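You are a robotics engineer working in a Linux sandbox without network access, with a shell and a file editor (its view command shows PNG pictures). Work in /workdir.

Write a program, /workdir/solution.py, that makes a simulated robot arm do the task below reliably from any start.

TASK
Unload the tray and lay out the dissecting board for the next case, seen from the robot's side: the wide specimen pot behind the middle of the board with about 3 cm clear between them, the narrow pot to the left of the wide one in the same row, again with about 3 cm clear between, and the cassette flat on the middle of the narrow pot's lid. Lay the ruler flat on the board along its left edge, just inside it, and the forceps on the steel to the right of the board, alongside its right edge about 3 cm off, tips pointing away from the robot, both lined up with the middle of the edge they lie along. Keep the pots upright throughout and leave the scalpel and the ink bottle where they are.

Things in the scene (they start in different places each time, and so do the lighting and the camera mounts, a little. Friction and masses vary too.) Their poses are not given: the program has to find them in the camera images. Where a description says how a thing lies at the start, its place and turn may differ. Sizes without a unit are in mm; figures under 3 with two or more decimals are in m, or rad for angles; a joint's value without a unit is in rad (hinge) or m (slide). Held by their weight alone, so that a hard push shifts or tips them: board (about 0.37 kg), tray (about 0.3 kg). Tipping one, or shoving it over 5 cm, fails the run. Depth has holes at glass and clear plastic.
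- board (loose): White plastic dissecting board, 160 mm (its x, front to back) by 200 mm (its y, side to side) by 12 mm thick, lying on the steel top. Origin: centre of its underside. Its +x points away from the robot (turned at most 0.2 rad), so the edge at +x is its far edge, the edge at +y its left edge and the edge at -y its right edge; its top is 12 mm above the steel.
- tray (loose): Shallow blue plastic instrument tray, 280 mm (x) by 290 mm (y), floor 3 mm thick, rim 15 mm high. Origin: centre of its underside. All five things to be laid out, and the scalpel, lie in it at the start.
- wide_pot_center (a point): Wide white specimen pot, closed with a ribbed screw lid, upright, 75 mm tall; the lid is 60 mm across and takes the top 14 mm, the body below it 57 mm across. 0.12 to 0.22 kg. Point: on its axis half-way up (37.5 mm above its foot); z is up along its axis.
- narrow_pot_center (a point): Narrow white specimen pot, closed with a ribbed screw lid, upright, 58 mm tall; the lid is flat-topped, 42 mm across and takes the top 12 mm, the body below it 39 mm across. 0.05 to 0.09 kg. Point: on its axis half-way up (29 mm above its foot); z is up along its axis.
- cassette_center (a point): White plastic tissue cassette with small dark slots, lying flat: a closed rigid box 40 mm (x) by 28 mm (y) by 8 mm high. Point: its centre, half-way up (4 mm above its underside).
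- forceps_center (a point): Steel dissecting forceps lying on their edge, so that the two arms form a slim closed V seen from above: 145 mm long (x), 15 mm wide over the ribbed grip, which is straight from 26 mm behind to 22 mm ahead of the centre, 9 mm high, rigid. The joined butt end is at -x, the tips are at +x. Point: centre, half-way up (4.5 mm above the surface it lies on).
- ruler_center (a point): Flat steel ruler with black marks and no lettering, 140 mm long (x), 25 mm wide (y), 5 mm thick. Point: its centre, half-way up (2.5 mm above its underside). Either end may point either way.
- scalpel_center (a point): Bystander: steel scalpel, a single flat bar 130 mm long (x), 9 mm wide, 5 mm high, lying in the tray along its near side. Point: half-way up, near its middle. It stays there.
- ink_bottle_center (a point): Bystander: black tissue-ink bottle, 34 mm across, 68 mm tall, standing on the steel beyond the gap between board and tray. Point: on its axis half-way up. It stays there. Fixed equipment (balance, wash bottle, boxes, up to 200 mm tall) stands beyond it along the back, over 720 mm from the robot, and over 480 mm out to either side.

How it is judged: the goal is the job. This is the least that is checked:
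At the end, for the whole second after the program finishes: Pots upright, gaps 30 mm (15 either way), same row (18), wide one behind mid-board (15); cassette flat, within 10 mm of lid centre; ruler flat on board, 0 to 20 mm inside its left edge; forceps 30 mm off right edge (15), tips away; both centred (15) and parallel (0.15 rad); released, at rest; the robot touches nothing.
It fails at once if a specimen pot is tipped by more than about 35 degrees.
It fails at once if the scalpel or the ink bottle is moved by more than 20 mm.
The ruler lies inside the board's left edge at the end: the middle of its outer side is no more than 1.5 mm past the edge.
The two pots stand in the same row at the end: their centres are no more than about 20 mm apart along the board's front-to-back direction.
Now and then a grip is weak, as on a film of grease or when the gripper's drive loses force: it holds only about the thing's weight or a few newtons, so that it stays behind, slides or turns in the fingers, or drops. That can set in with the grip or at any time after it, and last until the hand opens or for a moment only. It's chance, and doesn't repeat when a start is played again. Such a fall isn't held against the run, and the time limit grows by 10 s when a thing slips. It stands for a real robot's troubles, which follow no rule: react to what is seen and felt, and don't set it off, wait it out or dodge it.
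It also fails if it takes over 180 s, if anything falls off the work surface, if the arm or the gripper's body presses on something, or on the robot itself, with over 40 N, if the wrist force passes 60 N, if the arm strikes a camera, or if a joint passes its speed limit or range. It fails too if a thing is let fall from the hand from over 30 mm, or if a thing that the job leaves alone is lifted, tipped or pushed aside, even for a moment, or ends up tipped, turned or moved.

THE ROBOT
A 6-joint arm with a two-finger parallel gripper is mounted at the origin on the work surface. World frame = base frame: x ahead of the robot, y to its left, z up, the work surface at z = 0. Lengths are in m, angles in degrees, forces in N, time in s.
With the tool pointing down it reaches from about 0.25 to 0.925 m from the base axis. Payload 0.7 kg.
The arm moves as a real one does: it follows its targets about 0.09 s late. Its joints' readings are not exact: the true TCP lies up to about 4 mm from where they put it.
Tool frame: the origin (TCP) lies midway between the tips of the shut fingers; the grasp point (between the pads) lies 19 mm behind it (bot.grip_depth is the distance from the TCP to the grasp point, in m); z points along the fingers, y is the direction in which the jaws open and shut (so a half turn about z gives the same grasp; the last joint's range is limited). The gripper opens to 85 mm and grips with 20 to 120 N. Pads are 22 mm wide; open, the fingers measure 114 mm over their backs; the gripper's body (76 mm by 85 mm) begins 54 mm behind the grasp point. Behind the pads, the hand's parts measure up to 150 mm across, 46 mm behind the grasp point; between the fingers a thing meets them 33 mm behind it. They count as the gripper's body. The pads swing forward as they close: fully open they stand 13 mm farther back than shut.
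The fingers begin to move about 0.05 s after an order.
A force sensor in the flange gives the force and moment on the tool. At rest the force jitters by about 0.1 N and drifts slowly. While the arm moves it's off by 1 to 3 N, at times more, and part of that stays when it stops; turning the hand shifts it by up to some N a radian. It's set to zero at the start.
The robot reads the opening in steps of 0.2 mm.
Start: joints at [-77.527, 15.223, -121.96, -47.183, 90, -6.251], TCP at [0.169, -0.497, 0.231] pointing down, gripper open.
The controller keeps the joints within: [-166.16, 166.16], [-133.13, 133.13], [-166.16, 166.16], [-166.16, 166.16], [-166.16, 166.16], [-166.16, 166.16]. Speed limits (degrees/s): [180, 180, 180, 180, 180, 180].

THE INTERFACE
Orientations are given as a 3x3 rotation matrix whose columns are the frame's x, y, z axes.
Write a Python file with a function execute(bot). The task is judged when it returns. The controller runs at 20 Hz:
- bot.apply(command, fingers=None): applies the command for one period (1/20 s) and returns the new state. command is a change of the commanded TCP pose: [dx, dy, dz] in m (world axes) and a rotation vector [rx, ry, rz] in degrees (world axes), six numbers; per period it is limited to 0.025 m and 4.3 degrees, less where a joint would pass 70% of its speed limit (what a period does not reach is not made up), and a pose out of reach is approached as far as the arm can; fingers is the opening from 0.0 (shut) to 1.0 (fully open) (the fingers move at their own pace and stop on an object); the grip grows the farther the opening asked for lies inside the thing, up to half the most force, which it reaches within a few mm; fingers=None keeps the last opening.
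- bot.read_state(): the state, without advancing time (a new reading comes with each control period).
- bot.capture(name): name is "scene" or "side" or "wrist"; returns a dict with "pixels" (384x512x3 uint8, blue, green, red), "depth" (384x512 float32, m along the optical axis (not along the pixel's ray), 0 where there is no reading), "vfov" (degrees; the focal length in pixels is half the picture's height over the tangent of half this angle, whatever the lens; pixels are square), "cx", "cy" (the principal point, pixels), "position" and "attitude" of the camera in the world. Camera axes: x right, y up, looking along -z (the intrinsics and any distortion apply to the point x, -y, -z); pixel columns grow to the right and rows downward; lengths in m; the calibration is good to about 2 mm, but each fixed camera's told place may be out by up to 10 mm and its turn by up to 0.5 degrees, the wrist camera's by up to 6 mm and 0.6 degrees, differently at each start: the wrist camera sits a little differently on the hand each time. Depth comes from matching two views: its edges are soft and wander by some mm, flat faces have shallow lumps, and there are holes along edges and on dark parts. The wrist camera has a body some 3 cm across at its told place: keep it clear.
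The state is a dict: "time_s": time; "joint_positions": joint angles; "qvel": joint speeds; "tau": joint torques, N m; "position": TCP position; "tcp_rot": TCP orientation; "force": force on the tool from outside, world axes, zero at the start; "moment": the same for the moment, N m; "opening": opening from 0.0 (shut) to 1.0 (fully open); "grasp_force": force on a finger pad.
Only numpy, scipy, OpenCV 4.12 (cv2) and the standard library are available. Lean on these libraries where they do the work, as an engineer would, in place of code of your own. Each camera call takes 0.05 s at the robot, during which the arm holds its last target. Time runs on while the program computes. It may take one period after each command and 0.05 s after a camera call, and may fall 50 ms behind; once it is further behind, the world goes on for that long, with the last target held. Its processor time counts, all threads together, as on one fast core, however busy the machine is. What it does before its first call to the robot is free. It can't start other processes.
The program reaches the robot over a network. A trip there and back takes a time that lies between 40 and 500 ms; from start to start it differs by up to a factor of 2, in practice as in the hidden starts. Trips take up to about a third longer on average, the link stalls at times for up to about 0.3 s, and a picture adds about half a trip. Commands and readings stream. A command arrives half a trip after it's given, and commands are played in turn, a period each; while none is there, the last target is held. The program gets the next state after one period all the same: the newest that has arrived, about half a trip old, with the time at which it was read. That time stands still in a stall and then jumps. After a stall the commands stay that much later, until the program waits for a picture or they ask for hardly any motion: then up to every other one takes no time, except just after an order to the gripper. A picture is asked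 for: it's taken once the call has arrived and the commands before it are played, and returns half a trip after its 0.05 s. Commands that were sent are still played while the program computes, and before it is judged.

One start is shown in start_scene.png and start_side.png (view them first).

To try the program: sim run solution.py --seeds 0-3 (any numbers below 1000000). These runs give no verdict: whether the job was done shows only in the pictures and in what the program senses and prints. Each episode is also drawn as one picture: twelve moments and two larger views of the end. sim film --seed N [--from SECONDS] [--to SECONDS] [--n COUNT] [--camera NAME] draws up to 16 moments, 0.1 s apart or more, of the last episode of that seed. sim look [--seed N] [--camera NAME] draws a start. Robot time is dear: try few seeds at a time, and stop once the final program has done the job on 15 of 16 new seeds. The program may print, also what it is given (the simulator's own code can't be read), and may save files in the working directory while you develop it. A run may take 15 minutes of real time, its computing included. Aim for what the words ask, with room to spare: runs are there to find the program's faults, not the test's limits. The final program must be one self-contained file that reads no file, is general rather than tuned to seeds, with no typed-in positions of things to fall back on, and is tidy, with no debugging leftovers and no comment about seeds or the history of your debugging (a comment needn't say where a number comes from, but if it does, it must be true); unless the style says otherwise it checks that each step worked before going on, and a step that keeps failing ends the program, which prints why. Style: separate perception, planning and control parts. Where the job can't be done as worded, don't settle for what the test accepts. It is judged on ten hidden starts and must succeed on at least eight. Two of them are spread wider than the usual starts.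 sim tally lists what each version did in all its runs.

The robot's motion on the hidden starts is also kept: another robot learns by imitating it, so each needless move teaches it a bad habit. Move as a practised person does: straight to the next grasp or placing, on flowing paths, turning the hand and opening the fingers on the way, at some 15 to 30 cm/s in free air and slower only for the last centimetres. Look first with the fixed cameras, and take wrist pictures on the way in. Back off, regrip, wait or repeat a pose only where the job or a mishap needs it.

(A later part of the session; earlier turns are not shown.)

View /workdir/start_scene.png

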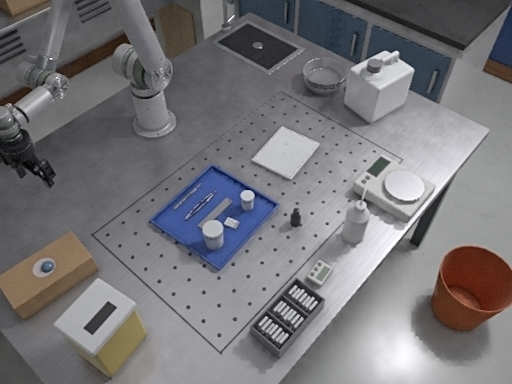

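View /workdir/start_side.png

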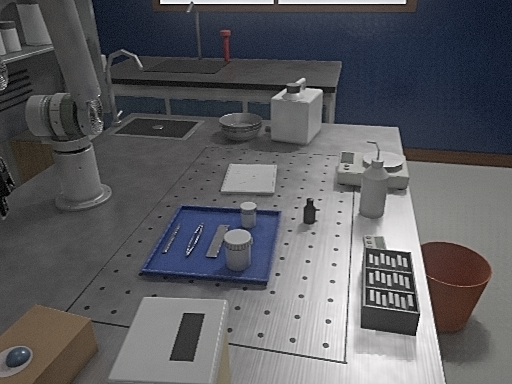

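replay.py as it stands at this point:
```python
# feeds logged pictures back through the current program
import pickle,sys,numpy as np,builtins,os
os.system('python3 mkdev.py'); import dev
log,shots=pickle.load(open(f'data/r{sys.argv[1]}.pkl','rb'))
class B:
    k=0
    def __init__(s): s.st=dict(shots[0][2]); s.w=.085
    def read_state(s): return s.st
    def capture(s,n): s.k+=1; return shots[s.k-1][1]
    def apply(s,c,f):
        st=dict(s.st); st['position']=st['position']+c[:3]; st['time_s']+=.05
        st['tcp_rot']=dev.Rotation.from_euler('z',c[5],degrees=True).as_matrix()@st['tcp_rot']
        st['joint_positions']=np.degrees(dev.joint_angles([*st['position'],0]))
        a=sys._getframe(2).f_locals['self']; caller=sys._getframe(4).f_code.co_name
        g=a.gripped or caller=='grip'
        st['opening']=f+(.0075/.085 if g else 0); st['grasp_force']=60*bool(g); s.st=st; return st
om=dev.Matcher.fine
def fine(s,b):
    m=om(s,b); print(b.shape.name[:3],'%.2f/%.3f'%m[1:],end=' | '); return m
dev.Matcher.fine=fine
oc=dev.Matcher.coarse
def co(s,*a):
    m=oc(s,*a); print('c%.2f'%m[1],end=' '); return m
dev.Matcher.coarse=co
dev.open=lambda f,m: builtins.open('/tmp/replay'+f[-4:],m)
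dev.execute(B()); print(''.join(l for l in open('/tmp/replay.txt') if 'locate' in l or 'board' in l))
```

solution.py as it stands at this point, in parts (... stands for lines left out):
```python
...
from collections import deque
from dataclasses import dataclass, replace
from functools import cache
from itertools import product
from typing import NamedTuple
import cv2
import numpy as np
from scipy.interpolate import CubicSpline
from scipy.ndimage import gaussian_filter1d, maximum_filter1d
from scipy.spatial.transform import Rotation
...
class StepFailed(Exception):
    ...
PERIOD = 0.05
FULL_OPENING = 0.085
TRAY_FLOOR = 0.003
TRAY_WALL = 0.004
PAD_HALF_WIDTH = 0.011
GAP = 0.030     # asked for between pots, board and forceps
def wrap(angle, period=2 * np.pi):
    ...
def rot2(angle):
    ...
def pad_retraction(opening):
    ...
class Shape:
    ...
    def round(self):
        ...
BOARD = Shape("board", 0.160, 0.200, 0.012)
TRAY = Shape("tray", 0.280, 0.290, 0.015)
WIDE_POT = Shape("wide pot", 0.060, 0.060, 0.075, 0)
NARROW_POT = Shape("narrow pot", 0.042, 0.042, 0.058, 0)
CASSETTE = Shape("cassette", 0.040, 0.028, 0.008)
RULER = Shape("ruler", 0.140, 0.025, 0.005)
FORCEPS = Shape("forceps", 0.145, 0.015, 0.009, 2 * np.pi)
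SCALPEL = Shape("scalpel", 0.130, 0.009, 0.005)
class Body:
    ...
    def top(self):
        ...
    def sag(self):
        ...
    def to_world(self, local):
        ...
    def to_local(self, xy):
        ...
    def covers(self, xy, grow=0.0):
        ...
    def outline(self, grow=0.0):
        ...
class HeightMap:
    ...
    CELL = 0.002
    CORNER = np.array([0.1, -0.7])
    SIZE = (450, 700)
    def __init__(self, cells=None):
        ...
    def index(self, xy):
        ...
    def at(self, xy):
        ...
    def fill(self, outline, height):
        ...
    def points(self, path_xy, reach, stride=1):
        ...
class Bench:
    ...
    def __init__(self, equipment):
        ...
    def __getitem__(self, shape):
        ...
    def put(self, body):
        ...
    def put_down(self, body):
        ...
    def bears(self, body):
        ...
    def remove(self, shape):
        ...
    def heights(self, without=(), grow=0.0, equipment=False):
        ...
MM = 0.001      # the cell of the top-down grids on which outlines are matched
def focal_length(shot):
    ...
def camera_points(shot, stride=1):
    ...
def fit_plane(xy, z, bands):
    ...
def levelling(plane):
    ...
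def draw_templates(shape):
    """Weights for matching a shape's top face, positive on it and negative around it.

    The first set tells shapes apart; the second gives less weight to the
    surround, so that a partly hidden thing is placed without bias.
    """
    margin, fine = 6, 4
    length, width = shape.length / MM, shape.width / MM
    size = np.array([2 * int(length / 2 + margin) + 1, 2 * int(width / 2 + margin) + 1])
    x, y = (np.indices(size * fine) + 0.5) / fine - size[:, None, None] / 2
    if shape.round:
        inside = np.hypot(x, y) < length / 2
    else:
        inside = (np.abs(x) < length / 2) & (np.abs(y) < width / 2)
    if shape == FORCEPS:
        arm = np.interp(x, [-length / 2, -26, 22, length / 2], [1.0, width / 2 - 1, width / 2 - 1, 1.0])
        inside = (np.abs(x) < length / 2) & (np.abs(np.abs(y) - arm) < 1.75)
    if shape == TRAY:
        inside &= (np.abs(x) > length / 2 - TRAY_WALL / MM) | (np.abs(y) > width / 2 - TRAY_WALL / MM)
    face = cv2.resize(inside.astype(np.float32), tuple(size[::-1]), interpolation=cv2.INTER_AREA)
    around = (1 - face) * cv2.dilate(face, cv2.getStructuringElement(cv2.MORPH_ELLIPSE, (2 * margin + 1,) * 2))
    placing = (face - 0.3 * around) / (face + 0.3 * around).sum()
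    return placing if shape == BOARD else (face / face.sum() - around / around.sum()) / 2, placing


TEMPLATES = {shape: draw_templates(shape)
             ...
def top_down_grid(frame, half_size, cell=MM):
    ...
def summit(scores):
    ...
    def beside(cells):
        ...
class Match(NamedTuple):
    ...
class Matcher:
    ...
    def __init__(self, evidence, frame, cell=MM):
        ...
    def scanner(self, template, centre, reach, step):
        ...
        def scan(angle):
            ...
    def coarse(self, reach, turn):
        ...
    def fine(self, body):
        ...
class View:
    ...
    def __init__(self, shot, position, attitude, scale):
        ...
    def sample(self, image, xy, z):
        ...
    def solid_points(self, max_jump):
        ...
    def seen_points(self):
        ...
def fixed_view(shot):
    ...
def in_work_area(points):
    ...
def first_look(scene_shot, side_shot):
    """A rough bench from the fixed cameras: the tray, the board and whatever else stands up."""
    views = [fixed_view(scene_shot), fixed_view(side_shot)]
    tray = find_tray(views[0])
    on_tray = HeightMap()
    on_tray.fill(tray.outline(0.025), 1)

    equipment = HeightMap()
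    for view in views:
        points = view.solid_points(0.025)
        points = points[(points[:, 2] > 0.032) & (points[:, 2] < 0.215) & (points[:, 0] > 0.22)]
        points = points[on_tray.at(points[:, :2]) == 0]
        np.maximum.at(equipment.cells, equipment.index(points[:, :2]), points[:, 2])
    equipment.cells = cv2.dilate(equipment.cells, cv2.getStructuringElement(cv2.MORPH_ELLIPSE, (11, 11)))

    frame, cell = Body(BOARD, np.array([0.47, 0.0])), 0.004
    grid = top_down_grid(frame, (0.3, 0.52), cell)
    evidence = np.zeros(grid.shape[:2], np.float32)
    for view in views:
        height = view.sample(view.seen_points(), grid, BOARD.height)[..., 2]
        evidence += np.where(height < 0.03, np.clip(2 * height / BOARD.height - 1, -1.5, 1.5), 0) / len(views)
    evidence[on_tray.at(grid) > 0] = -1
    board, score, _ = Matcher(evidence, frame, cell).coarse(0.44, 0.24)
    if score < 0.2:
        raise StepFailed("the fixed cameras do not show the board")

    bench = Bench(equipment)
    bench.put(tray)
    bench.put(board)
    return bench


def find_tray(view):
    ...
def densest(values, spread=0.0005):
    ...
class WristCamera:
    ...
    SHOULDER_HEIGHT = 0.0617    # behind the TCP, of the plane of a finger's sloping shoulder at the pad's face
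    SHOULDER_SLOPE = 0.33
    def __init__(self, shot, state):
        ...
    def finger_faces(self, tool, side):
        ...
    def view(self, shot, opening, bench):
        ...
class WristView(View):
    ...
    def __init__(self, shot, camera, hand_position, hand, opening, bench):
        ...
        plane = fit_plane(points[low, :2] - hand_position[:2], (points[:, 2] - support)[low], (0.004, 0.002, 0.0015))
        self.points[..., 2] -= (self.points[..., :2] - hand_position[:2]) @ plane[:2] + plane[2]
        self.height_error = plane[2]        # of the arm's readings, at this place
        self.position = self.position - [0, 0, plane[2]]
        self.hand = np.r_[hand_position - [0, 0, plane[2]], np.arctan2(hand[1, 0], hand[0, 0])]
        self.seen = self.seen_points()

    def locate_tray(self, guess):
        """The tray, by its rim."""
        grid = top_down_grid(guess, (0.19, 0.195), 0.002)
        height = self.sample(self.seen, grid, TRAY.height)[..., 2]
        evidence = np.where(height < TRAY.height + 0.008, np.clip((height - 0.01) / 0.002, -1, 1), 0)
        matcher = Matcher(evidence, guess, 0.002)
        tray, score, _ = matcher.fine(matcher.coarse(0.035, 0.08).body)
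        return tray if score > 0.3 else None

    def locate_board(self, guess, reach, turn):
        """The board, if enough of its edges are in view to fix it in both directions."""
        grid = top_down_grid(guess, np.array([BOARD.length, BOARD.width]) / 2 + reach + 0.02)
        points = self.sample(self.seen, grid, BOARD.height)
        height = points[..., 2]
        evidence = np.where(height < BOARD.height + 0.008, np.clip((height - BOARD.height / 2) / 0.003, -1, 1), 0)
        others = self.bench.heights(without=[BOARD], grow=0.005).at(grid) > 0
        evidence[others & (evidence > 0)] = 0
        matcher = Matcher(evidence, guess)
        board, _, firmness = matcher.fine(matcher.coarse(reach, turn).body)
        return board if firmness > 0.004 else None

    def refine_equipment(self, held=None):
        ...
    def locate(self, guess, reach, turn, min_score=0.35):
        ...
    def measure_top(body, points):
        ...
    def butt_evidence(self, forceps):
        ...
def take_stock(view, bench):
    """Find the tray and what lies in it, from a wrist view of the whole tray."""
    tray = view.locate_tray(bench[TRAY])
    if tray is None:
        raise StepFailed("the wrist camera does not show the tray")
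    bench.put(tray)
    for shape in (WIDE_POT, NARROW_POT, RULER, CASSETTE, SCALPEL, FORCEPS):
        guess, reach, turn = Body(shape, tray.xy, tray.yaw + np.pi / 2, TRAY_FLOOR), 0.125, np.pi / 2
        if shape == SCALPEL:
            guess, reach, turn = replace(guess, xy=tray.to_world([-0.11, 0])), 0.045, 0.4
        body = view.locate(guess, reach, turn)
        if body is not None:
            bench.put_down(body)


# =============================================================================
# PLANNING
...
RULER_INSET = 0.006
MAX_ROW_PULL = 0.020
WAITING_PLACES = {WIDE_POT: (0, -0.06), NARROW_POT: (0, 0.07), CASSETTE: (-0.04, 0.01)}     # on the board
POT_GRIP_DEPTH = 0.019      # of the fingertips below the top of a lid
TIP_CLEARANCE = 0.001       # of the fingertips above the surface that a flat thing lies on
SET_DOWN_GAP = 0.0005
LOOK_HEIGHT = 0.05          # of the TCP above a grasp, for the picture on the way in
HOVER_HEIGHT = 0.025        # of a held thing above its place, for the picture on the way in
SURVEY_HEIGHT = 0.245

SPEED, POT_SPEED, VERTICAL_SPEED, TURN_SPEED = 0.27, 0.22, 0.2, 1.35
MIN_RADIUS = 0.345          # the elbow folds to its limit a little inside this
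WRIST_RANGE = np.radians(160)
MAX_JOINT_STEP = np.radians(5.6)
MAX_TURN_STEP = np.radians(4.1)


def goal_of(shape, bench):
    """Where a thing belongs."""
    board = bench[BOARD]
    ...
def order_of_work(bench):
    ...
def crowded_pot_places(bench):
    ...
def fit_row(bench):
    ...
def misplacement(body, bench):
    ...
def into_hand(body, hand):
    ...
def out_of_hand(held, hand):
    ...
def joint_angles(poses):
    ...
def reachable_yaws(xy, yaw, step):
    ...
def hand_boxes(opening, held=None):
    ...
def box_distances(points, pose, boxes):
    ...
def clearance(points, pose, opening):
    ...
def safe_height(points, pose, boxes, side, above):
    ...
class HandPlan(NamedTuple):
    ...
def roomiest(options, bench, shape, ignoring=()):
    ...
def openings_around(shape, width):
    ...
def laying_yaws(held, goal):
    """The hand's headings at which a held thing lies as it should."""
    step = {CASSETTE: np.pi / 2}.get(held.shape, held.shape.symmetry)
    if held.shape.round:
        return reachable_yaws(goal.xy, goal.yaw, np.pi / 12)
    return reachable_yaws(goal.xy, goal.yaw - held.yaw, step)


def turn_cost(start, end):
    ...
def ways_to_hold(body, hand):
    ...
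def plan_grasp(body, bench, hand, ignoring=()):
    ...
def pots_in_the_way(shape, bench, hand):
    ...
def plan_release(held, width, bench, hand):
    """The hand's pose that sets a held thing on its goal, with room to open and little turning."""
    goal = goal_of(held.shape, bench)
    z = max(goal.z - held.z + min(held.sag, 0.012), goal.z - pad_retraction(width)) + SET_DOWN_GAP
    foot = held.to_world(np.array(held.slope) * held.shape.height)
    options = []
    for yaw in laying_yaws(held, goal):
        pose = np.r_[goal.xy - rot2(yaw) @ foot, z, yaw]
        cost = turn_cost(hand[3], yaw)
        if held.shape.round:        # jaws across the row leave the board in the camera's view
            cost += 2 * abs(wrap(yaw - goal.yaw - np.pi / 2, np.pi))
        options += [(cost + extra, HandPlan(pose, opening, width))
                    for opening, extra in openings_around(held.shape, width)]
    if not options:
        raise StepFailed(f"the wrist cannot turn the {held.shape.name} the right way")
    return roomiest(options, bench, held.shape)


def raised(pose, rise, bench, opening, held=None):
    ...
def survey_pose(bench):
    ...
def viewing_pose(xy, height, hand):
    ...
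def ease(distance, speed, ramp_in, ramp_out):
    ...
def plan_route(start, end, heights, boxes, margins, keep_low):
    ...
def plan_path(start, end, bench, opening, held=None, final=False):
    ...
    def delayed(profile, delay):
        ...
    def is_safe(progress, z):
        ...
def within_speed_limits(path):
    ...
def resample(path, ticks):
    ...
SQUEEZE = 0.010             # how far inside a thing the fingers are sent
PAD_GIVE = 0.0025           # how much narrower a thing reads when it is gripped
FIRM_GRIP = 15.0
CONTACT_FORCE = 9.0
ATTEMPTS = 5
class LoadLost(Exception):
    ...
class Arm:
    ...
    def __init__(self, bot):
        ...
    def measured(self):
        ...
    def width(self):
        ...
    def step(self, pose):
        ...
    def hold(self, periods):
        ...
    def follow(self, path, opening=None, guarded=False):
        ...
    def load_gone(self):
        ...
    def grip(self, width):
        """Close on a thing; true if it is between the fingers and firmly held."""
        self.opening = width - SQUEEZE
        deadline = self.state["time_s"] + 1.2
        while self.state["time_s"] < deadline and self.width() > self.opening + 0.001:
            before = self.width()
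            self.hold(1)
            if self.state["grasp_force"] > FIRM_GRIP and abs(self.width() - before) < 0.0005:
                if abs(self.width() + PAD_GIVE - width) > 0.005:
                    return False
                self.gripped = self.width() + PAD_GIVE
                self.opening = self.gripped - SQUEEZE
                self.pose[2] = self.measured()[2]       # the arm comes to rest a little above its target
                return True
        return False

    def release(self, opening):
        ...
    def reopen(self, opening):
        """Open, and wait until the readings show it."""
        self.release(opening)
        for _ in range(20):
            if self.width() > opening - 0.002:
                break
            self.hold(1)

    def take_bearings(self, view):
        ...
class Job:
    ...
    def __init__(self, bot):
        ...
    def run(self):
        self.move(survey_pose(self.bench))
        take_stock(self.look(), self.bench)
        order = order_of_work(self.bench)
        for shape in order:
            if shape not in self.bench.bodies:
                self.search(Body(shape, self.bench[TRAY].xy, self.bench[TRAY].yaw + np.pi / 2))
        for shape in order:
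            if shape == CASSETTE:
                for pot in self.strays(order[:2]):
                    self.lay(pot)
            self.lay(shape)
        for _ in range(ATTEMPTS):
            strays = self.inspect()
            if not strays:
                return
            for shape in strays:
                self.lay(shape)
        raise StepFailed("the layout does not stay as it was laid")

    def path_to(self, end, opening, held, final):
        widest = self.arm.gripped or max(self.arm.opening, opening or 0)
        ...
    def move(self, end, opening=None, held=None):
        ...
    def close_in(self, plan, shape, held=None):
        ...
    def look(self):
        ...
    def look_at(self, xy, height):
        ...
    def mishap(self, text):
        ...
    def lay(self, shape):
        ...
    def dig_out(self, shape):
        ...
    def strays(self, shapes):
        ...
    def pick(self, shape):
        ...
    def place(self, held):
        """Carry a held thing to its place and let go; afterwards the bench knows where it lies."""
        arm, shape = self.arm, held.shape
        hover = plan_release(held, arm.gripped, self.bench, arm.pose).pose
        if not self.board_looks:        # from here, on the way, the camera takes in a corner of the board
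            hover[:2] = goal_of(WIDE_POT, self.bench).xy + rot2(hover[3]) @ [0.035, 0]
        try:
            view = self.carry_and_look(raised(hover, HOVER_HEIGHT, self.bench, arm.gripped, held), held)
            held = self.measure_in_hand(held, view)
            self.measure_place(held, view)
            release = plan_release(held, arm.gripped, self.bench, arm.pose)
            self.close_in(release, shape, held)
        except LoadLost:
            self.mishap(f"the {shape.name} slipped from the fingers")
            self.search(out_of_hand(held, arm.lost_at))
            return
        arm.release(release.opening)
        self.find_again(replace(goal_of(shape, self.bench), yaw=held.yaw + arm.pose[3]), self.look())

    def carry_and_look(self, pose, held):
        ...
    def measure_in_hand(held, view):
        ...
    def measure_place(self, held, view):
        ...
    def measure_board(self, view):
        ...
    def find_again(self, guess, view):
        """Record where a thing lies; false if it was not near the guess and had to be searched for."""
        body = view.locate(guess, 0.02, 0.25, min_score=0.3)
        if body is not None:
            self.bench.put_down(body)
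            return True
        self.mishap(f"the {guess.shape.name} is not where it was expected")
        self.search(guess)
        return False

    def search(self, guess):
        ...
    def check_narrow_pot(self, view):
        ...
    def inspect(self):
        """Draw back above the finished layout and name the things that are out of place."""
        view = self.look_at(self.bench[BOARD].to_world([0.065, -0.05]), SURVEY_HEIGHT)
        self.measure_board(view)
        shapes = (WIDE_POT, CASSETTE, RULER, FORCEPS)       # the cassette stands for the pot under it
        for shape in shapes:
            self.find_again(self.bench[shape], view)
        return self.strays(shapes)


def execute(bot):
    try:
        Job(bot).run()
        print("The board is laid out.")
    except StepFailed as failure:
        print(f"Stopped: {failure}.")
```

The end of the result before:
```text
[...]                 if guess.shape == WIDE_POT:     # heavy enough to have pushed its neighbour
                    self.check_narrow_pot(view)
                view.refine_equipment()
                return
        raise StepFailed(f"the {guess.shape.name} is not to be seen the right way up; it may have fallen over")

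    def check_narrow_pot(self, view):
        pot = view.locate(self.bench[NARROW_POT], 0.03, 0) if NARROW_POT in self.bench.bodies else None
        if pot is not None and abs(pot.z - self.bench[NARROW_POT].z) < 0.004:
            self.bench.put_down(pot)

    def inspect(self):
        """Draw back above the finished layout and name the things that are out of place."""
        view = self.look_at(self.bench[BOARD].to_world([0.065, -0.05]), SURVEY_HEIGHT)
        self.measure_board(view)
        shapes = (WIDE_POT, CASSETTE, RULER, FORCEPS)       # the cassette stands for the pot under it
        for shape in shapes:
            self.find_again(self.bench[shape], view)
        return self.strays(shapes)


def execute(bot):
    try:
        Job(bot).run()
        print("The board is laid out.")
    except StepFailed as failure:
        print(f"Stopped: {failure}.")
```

```bash
cd /workdir; python3 - <<'E'
s=open('solution.py').read()
def rep(a,b):
    global s
    assert s.count(a)==1,(s.count(a),a); s=s.replace(a,b)
rep('''    on_tray = HeightMap()
    on_tray.fill(tray.outline(0.025), 1)

    equipment = HeightMap()
    for view in views:
''','''
    equipment = HeightMap()
    for view, tray_margin in zip(views, (0.005, 0.025)):    # the two cameras disagree a little on the tray's place
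''')
rep("points = points[on_tray.at(points[:, :2]) == 0]","points = points[~tray.covers(points[:, :2], tray_margin)]")
rep("evidence[on_tray.at(grid) > 0] = -1","evidence[tray.covers(grid, 0.025)] = -1")
rep('''    def locate_tray(self, guess):
        """The tray, by its rim."""
        grid = top_down_grid(guess, (0.19, 0.195), 0.002)''','''    def locate_tray(self, guess, reach, turn, min_score):
        """The tray, by its rim."""
        grid = top_down_grid(guess, np.array([TRAY.length, TRAY.width]) / 2 * (1 + turn) + reach + 0.01, 0.002)''')
rep("matcher.coarse(0.035, 0.08).body)\n        return tray if score > 0.3 else None","matcher.coarse(reach, turn).body)\n        return tray if score > min_score else None")
rep("tray = view.locate_tray(bench[TRAY])","tray = view.locate_tray(bench[TRAY], 0.035, 0.08, 0.45) or view.locate_tray(bench[TRAY], 0.1, 0.5, 0.3)")
rep('''    bench.put(tray)
    for shape in (WIDE''','''    bench.put(tray)
    bench.equipment.fill(tray.outline(), 0)
    for shape in (WIDE''')
rep('''            bench.put_down(body)


# ====''','''            bench.put_down(body)
    view.refine_equipment()


# ====''')
rep('''        deadline = self.state["time_s"] + 1.2
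''','''        deadline = self.state["time_s"] + 1.2
''')
rep('''            self.hold(1)
            if self.state["grasp_force"] > FIRM_GRIP''','''            self.hold(1)
            if self.width() < width + 0.002:        # on the thing: the force should come at once
                deadline = min(deadline, self.state["time_s"] + 0.3)
            if self.state["grasp_force"] > FIRM_GRIP''')
rep('''            release = plan_release(held, arm.gripped, self.bench, arm.pose)
            self.close_in(release, shape, held)
        except''','''            for _ in range(ATTEMPTS):
                release = plan_release(held, arm.gripped, self.bench, arm.pose)
                if self.close_in(release, shape, held) or np.linalg.norm((arm.pose - release.pose)[:3]) < 0.005:
                    break
                self.mishap(f"the {shape.name} met something on the way down")
                view = self.carry_and_look(raised(arm.pose, 0.015, self.bench, arm.gripped, held), held)
                held = self.measure_in_hand(held, view)
            else:
                raise StepFailed(f"something keeps the {shape.name} from its place")
        except''')
rep('''        Job(bot).run()
        print("The board is laid out.")''','''        job = Job(bot)
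        job.run()
        print(f"The board is laid out. {job.summary()}")''')
rep('''        return self.strays(shapes)
''','''        return self.strays(shapes)

    def summary(self):
        errors = []
        for shape in order_of_work(self.bench):
            body, goal = self.bench[shape], goal_of(shape, self.bench)
            errors.append(f"{shape.name} {np.linalg.norm(body.xy - goal.xy) / MM:.1f} mm")
            if shape in (RULER, FORCEPS):
                errors[-1] += f" and {abs(np.degrees(wrap(body.yaw - goal.yaw, shape.symmetry))):.1f} degrees"
        return f"Measured errors: {', '.join(errors)}."
''')
rep('''    step = {CASSETTE: np.pi / 2}.get(held.shape, held.shape.symmetry)
    if held.shape.round:
        return reachable_yaws(goal.xy, goal.yaw, np.pi / 12)
''','''    if held.shape.round:
        return reachable_yaws(goal.xy, goal.yaw, np.pi / 12)
    step = np.pi / 2 if held.shape == CASSETTE else held.shape.symmetry
''')
rep("    return placing if shape == BOARD else (face / face.sum() - around / around.sum()) / 2, placing","    telling = placing if shape == BOARD else (face / face.sum() - around / around.sum()) / 2\n    return telling, placing")
rep("SPEED, POT_SPEED, VERTICAL_SPEED, TURN_SPEED = 0.27, 0.22, 0.2, 1.35","SPEED = 0.27\nPOT_SPEED = 0.22\nVERTICAL_SPEED = 0.2\nTURN_SPEED = 1.35")
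open('solution.py','w').write(s)
E
for r in 461_-266 570_-120 512_276; do python3 replay.py $r > /tmp/o.txt; grep -o "OK$\|Stopped.*\|Error.*" /tmp/o.txt; done; python3 replay.py 461_-266 | head -1 | grep -q "OK$" && sim run solution.py --seeds 100-103
```

```text
OK
OK
OK
seed 100: ran (40.92 s, 0.29 s of it while the program computed)
  peaks (forces smoothed over 0.04 s; joint_speed as a share of its limit): {'wrist_N': 9.16, 'joint_speed': 0.57}
  printed:
    The board is laid out. Measured errors: narrow pot 2.4 mm, wide pot 3.0 mm, cassette 1.1 mm, ruler 1.4 mm and 0.1 degrees, forceps 0.7 mm and 0.0 degrees.
seed 101: ran (42.88 s, 0.34 s of it while the program computed)
  peaks (forces smoothed over 0.04 s; joint_speed as a share of its limit): {'wrist_N': 10.02, 'joint_speed': 0.24}
  printed:
    The board is laid out. Measured errors: wide pot 2.2 mm, narrow pot 0.7 mm, cassette 4.8 mm, ruler 2.2 mm and 0.0 degrees, forceps 0.1 mm and 0.0 degrees.
seed 102: ran (46.21 s, 0.28 s of it while the program computed)
  peaks (forces smoothed over 0.04 s; joint_speed as a share of its limit): {'wrist_N': 7.79, 'joint_speed': 0.56}
  printed:
    The board is laid out. Measured errors: narrow pot 2.2 mm, wide pot 2.9 mm, cassette 1.0 mm, ruler 2.4 mm and 0.1 degrees, forceps 0.5 mm and 0.0 degrees.
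seed 103: ran (52.08 s, 0.28 s of it while the program computed)
  peaks (forces smoothed over 0.04 s; joint_speed as a share of its limit): {'wrist_N': 9.13, 'joint_speed': 0.28}
  printed:
    15.4 s: the narrow pot slipped from the fingers
    The board is laid out. Measured errors: wide pot 2.1 mm, narrow pot 1.1 mm, cassette 3.9 mm, ruler 1.4 mm and 0.0 degrees, forceps 0.3 mm and 0.1 degrees.
seed 100 drawn, picture: /workdir/pics/film_34_100.png
seed 101 drawn, picture: /workdir/pics/film_34_101.png
seed 102 drawn, picture: /workdir/pics/film_34_102.png
seed 103 drawn, picture: /workdir/pics/film_34_103.png
4 run
```

```bash
cd /workdir; sim run solution.py --seeds 104-109 | grep -v drawn; cat > ends.py <<'E'
import cv2,numpy as np,sys,glob,os
I=[]
for k in sys.argv[1:]:
    i=cv2.imread(max(glob.glob(f'pics/film_*_{k}.png'),key=os.path.getmtime))[675:,:600].copy(); cv2.putText(i,k,(500,25),0,.8,(0,255,255),2); I.append(i)
while len(I)%3: I.append(I[0]*0)
cv2.imwrite('a.png',np.vstack([np.hstack(I[k:k+3]) for k in range(0,len(I),3)]))
E
python3 ends.py 100 101 102 103 104 105 106 107 108 109
```

View /workdir/a.png

```text
seed 104: ran (50.67 s, 0.24 s of it while the program computed)
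  peaks (forces smoothed over 0.04 s; joint_speed as a share of its limit): {'wrist_N': 9.24, 'joint_speed': 0.53}
  printed:
    The board is laid out. Measured errors: narrow pot 1.4 mm, wide pot 1.8 mm, cassette 0.1 mm, ruler 1.9 mm and 0.1 degrees, forceps 0.9 mm and 0.0 degrees.
seed 105: ran (45.99 s, 0.28 s of it while the program computed)
  peaks (forces smoothed over 0.04 s; joint_speed as a share of its limit): {'wrist_N': 8.82, 'joint_speed': 0.59}
  printed:
    The board is laid out. Measured errors: narrow pot 2.8 mm, wide pot 2.0 mm, cassette 0.5 mm, ruler 1.6 mm and 0.0 degrees, forceps 0.6 mm and 0.0 degrees.
seed 106: ran (43.48 s, 0.34 s of it while the program computed)
  peaks (forces smoothed over 0.04 s; joint_speed as a share of its limit): {'wrist_N': 9.4, 'joint_speed': 0.23}
  printed:
    The board is laid out. Measured errors: wide pot 2.0 mm, narrow pot 1.7 mm, cassette 3.2 mm, ruler 1.6 mm and 0.1 degrees, forceps 2.1 mm and 0.0 degrees.
seed 107: ran (48.65 s, 0.34 s of it while the program computed)
  peaks (forces smoothed over 0.04 s; joint_speed as a share of its limit): {'wrist_N': 7.53, 'joint_speed': 0.53}
  printed:
    The board is laid out. Measured errors: narrow pot 3.4 mm, wide pot 3.0 mm, cassette 0.6 mm, ruler 1.8 mm and 0.0 degrees, forceps 0.7 mm and 0.0 degrees.
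seed 108: ran (45.97 s, 0.3 s of it while the program computed)
  peaks (forces smoothed over 0.04 s; joint_speed as a share of its limit): {'wrist_N': 7.54, 'joint_speed': 0.51}
  printed:
    Equipment stands in the pots' row: the narrow pot goes 16 mm and the wide pot 8 mm nearer the board than asked.
    The board is laid out. Measured errors: narrow pot 1.4 mm, wide pot 1.2 mm, cassette 3.8 mm, ruler 1.4 mm and 0.3 degrees, forceps 0.5 mm and 0.0 degrees.
seed 109: ran (47.12 s, 0.25 s of it while the program computed)
  peaks (forces smoothed over 0.04 s; joint_speed as a share of its limit): {'wrist_N': 9.62, 'joint_speed': 0.25}
  printed:
    The board is laid out. Measured errors: wide pot 2.4 mm, narrow pot 1.7 mm, cassette 3.6 mm, ruler 1.3 mm and 0.0 degrees, forceps 1.5 mm and 0.0 degrees.
6 run
```

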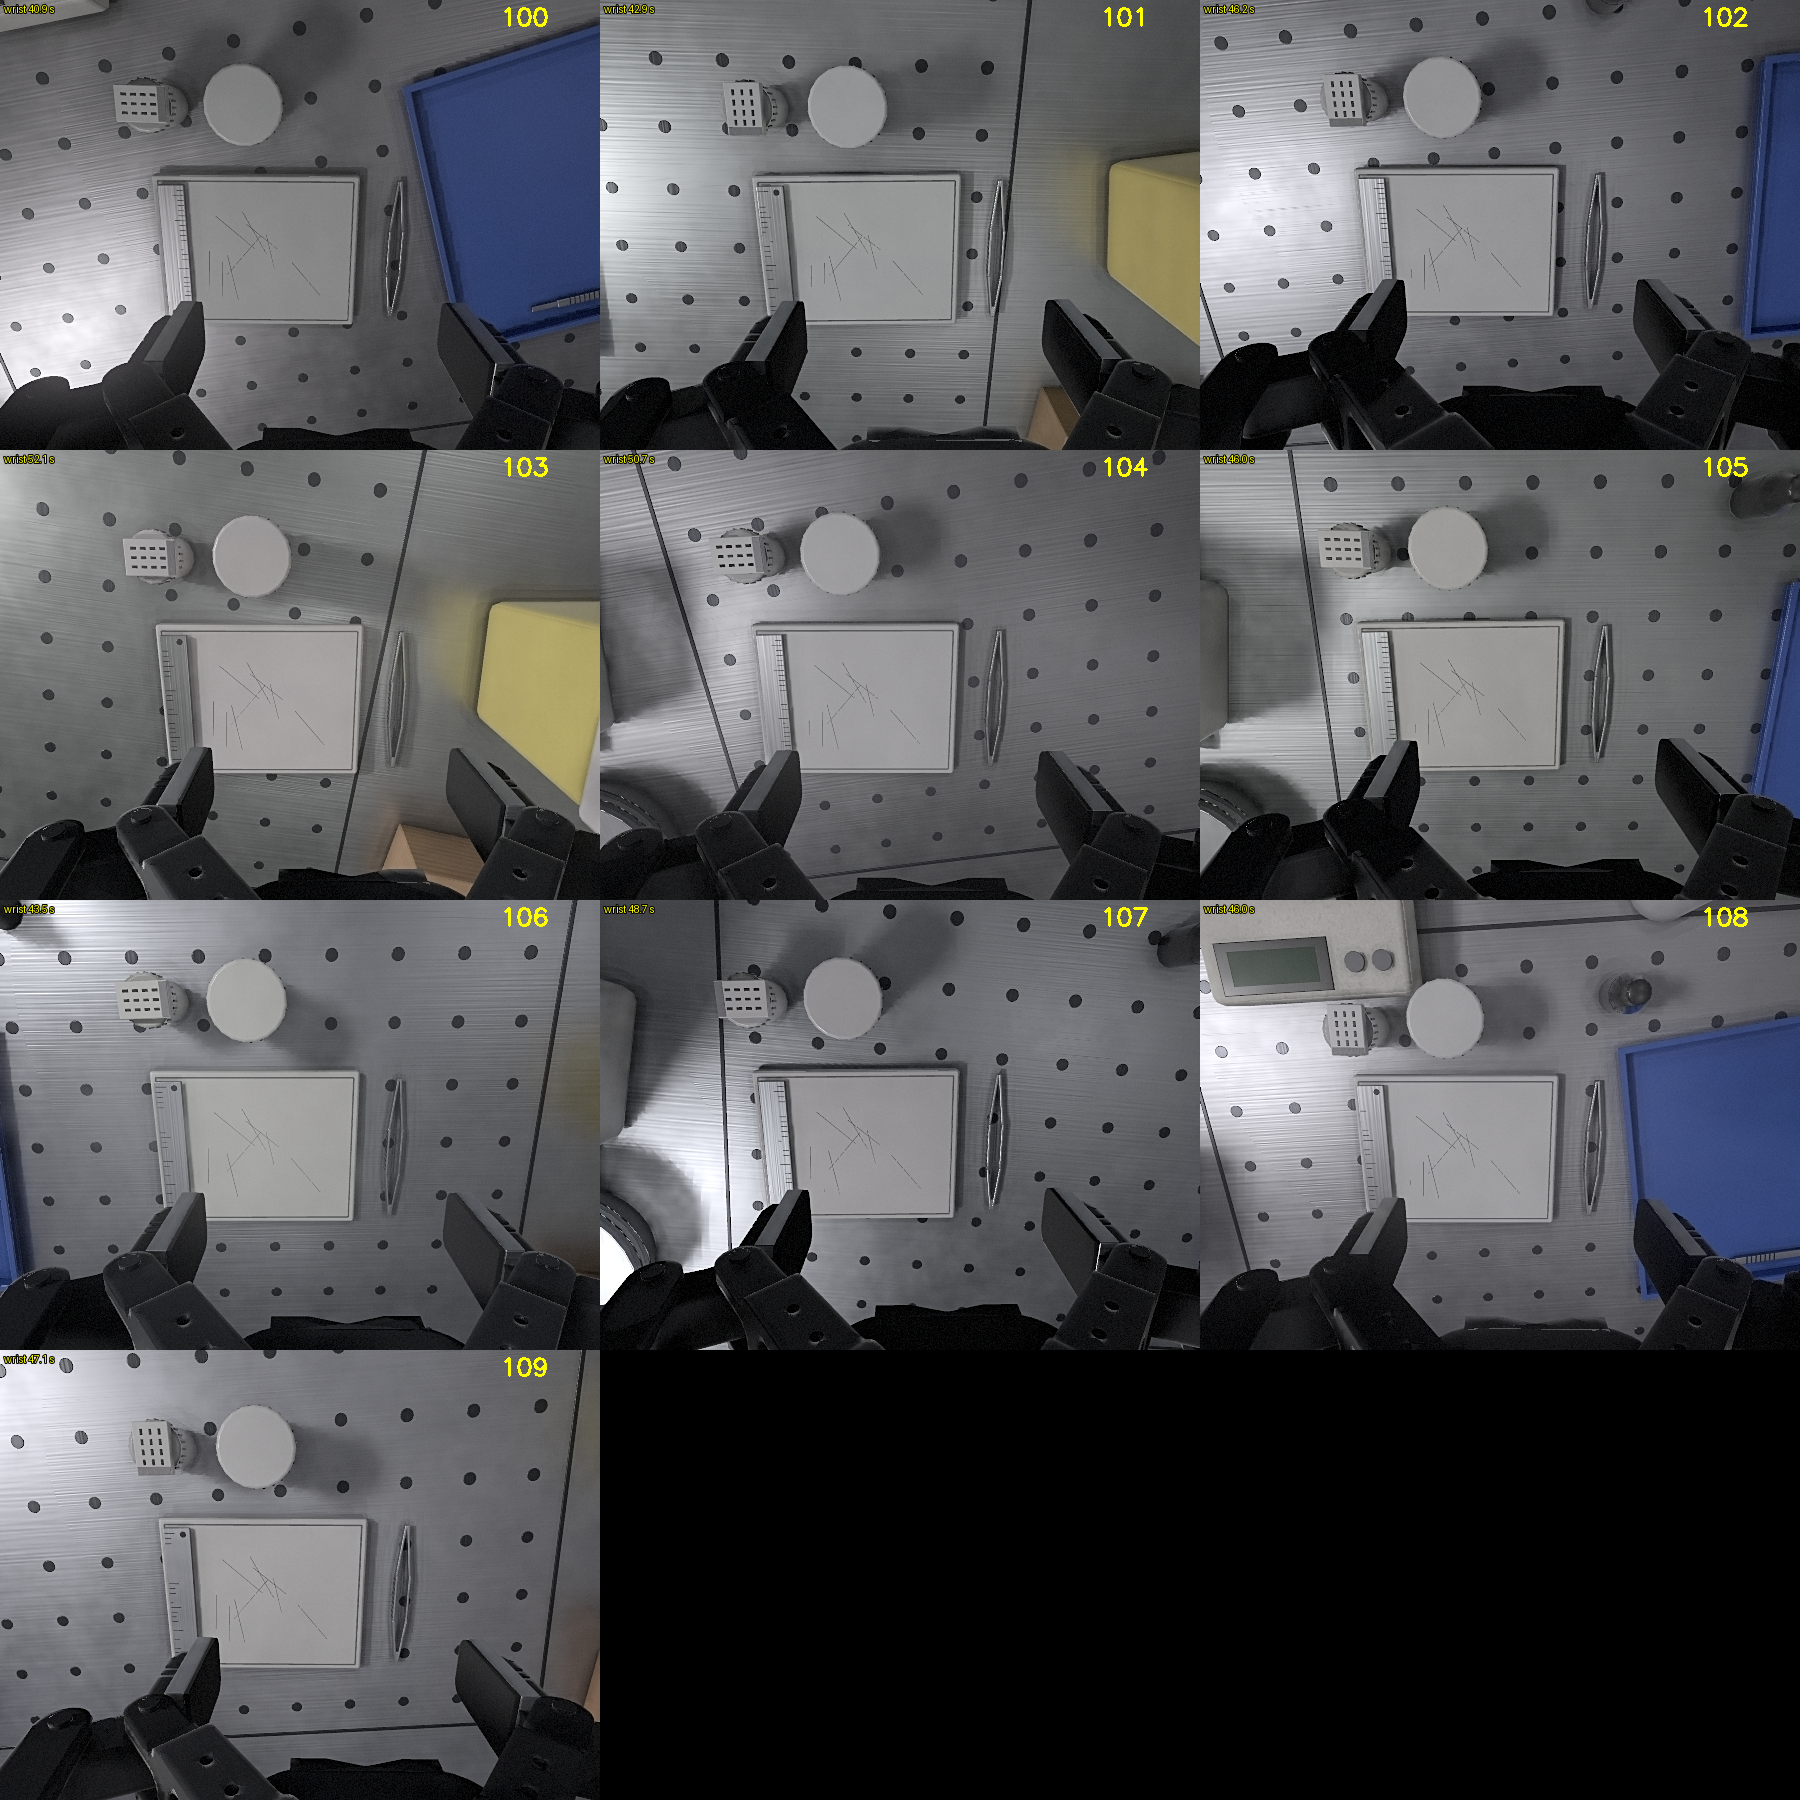

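```bash
cd /workdir; sim run solution.py --seeds 110-115 | grep -v drawn; python3 ends.py 110 111 112 113 114 115; sim tally | tail -3; python3 - <<'E'
import cv2,numpy as np,glob,os
I=[]
for k in range(100,116):
    i=cv2.imread(max(glob.glob(f'pics/film_*_{k}.png'),key=os.path.getmtime))[675+160:675+330,378:418]; i=cv2.resize(cv2.normalize(i,None,0,255,cv2.NORM_MINMAX),None,fx=3,fy=4.5,interpolation=cv2.INTER_CUBIC); cv2.putText(i,str(k),(5,20),0,.7,(0,255,255),2); I.append(i)
cv2.imwrite('b.png',np.hstack(I))
E
```

View /workdir/a.png

View /workdir/b.png

```text
seed 110: ran (43.21 s, 0.29 s of it while the program computed)
  peaks (forces smoothed over 0.04 s; joint_speed as a share of its limit): {'wrist_N': 8.72, 'joint_speed': 0.28}
  printed:
    The board is laid out. Measured errors: wide pot 3.3 mm, narrow pot 2.6 mm, cassette 3.2 mm, ruler 2.1 mm and 0.1 degrees, forceps 0.3 mm and 0.0 degrees.
seed 111: ran (53.19 s, 0.23 s of it while the program computed)
  peaks (forces smoothed over 0.04 s; joint_speed as a share of its limit): {'wrist_N': 9.81, 'joint_speed': 0.56}
  printed:
    5.8 s: the narrow pot slipped from the fingers
    10.2 s: the narrow pot slipped from the fingers
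    The board is laid out. Measured errors: narrow pot 0.9 mm, wide pot 2.7 mm, cassette 0.4 mm, ruler 2.6 mm and 0.4 degrees, forceps 1.0 mm and 1.3 degrees.
seed 112: ran (44.93 s, 0.33 s of it while the program computed)
  peaks (forces smoothed over 0.04 s; joint_speed as a share of its limit): {'wrist_N': 10.62, 'joint_speed': 0.59}
  printed:
    The board is laid out. Measured errors: narrow pot 2.2 mm, wide pot 1.8 mm, cassette 0.2 mm, ruler 1.6 mm and 1.1 degrees, forceps 2.5 mm and 0.1 degrees.
seed 113: ran (44.23 s, 0.27 s of it while the program computed)
  peaks (forces smoothed over 0.04 s; joint_speed as a share of its limit): {'wrist_N': 10.99, 'joint_speed': 0.58}
  printed:
    The board is laid out. Measured errors: narrow pot 1.7 mm, wide pot 2.5 mm, cassette 0.6 mm, ruler 2.3 mm and 0.0 degrees, forceps 1.3 mm and 0.0 degrees.
seed 114: ran (45.15 s, 0.33 s of it while the program computed)
  peaks (forces smoothed over 0.04 s; joint_speed as a share of its limit): {'wrist_N': 8.9, 'joint_speed': 0.24}
  printed:
    The board is laid out. Measured errors: wide pot 1.8 mm, narrow pot 0.5 mm, cassette 4.3 mm, ruler 1.4 mm and 0.2 degrees, forceps 0.6 mm and 0.1 degrees.
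seed 115: ran (44.14 s, 0.27 s of it while the program computed)
  peaks (forces smoothed over 0.04 s; joint_speed as a share of its limit): {'wrist_N': 9.31, 'joint_speed': 0.33}
  printed:
    The board is laid out. Measured errors: wide pot 2.5 mm, narrow pot 1.3 mm, cassette 2.1 mm, ruler 2.0 mm and 0.1 degrees, forceps 1.8 mm and 0.0 degrees.
6 run
version 13, dev.py: 1 runs, on seeds 10; peak wrist force 9 N, highest fall 35 mm, largest shift of a thing to be left alone 0 mm
version 14, dev.py: 1 runs, on seeds 10; peak wrist force 10 N, highest fall 38 mm, largest shift of a thing to be left alone 0 mm
version 15, solution.py as it stands: 16 runs, on seeds 100-115; peak wrist force 11 N, highest fall 0 mm, largest shift of a thing to be left alone 0 mm
```

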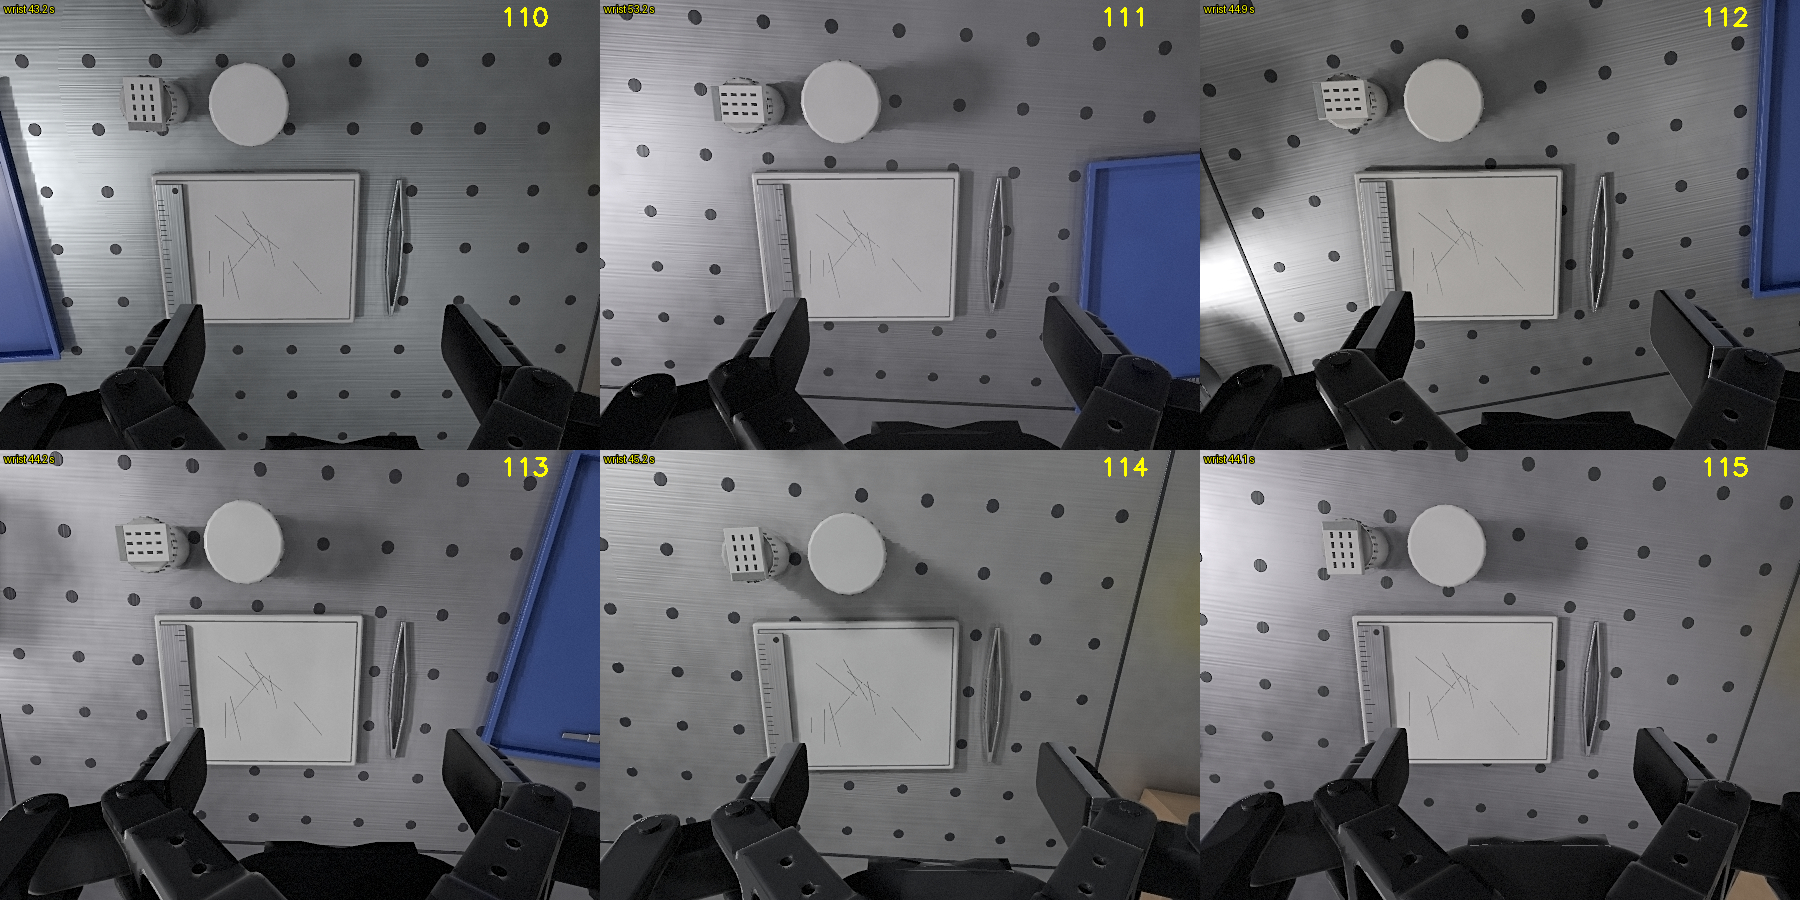

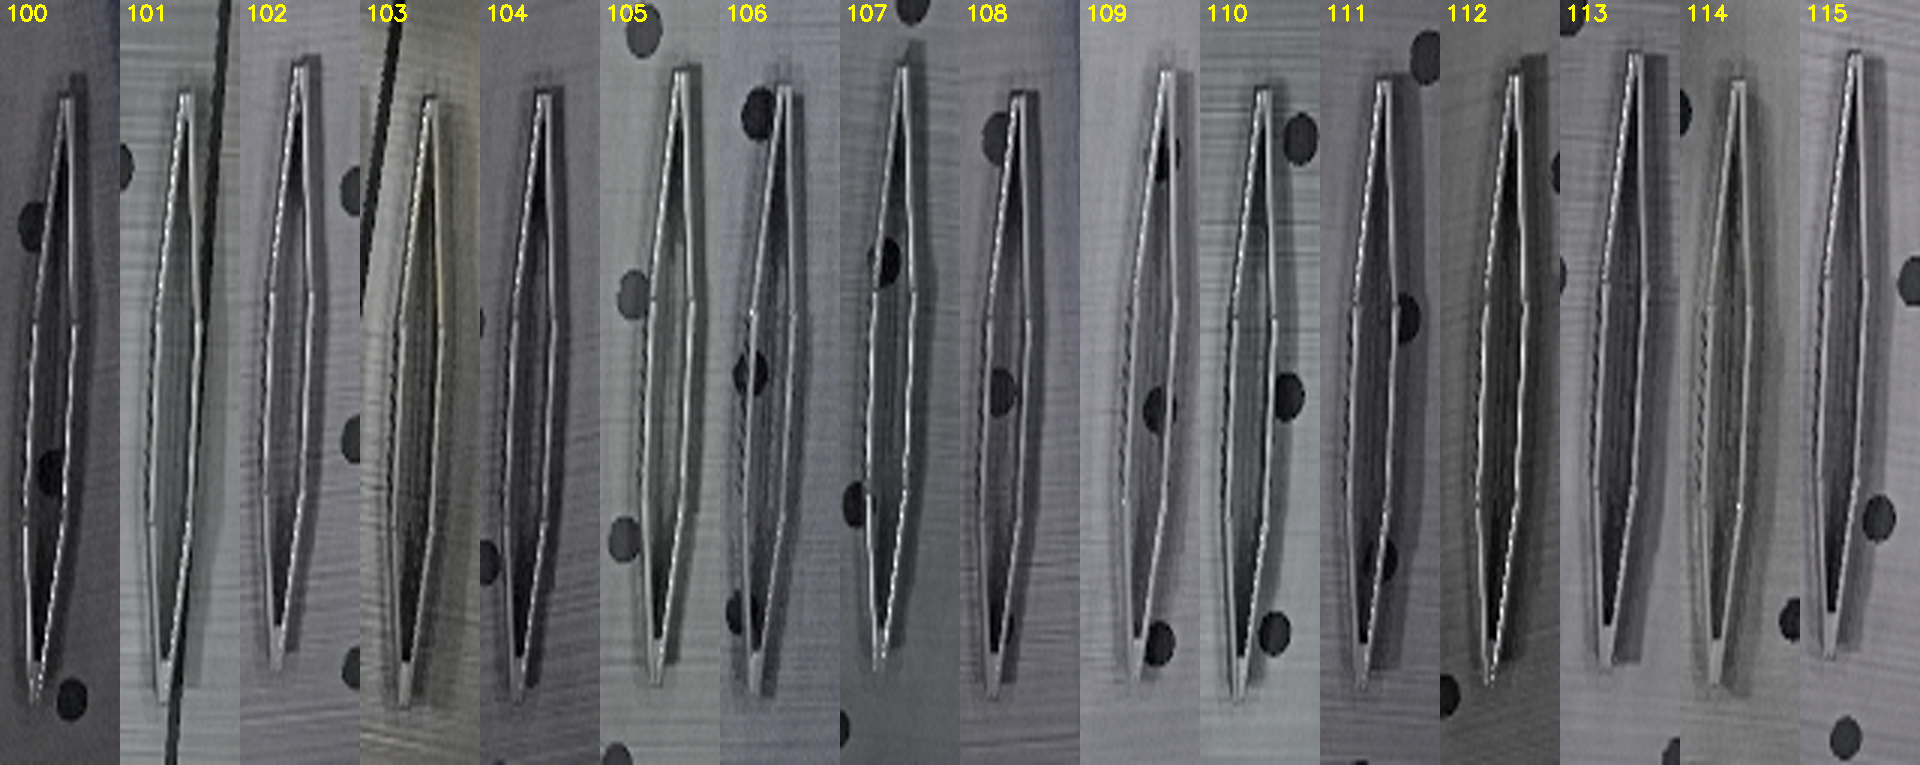

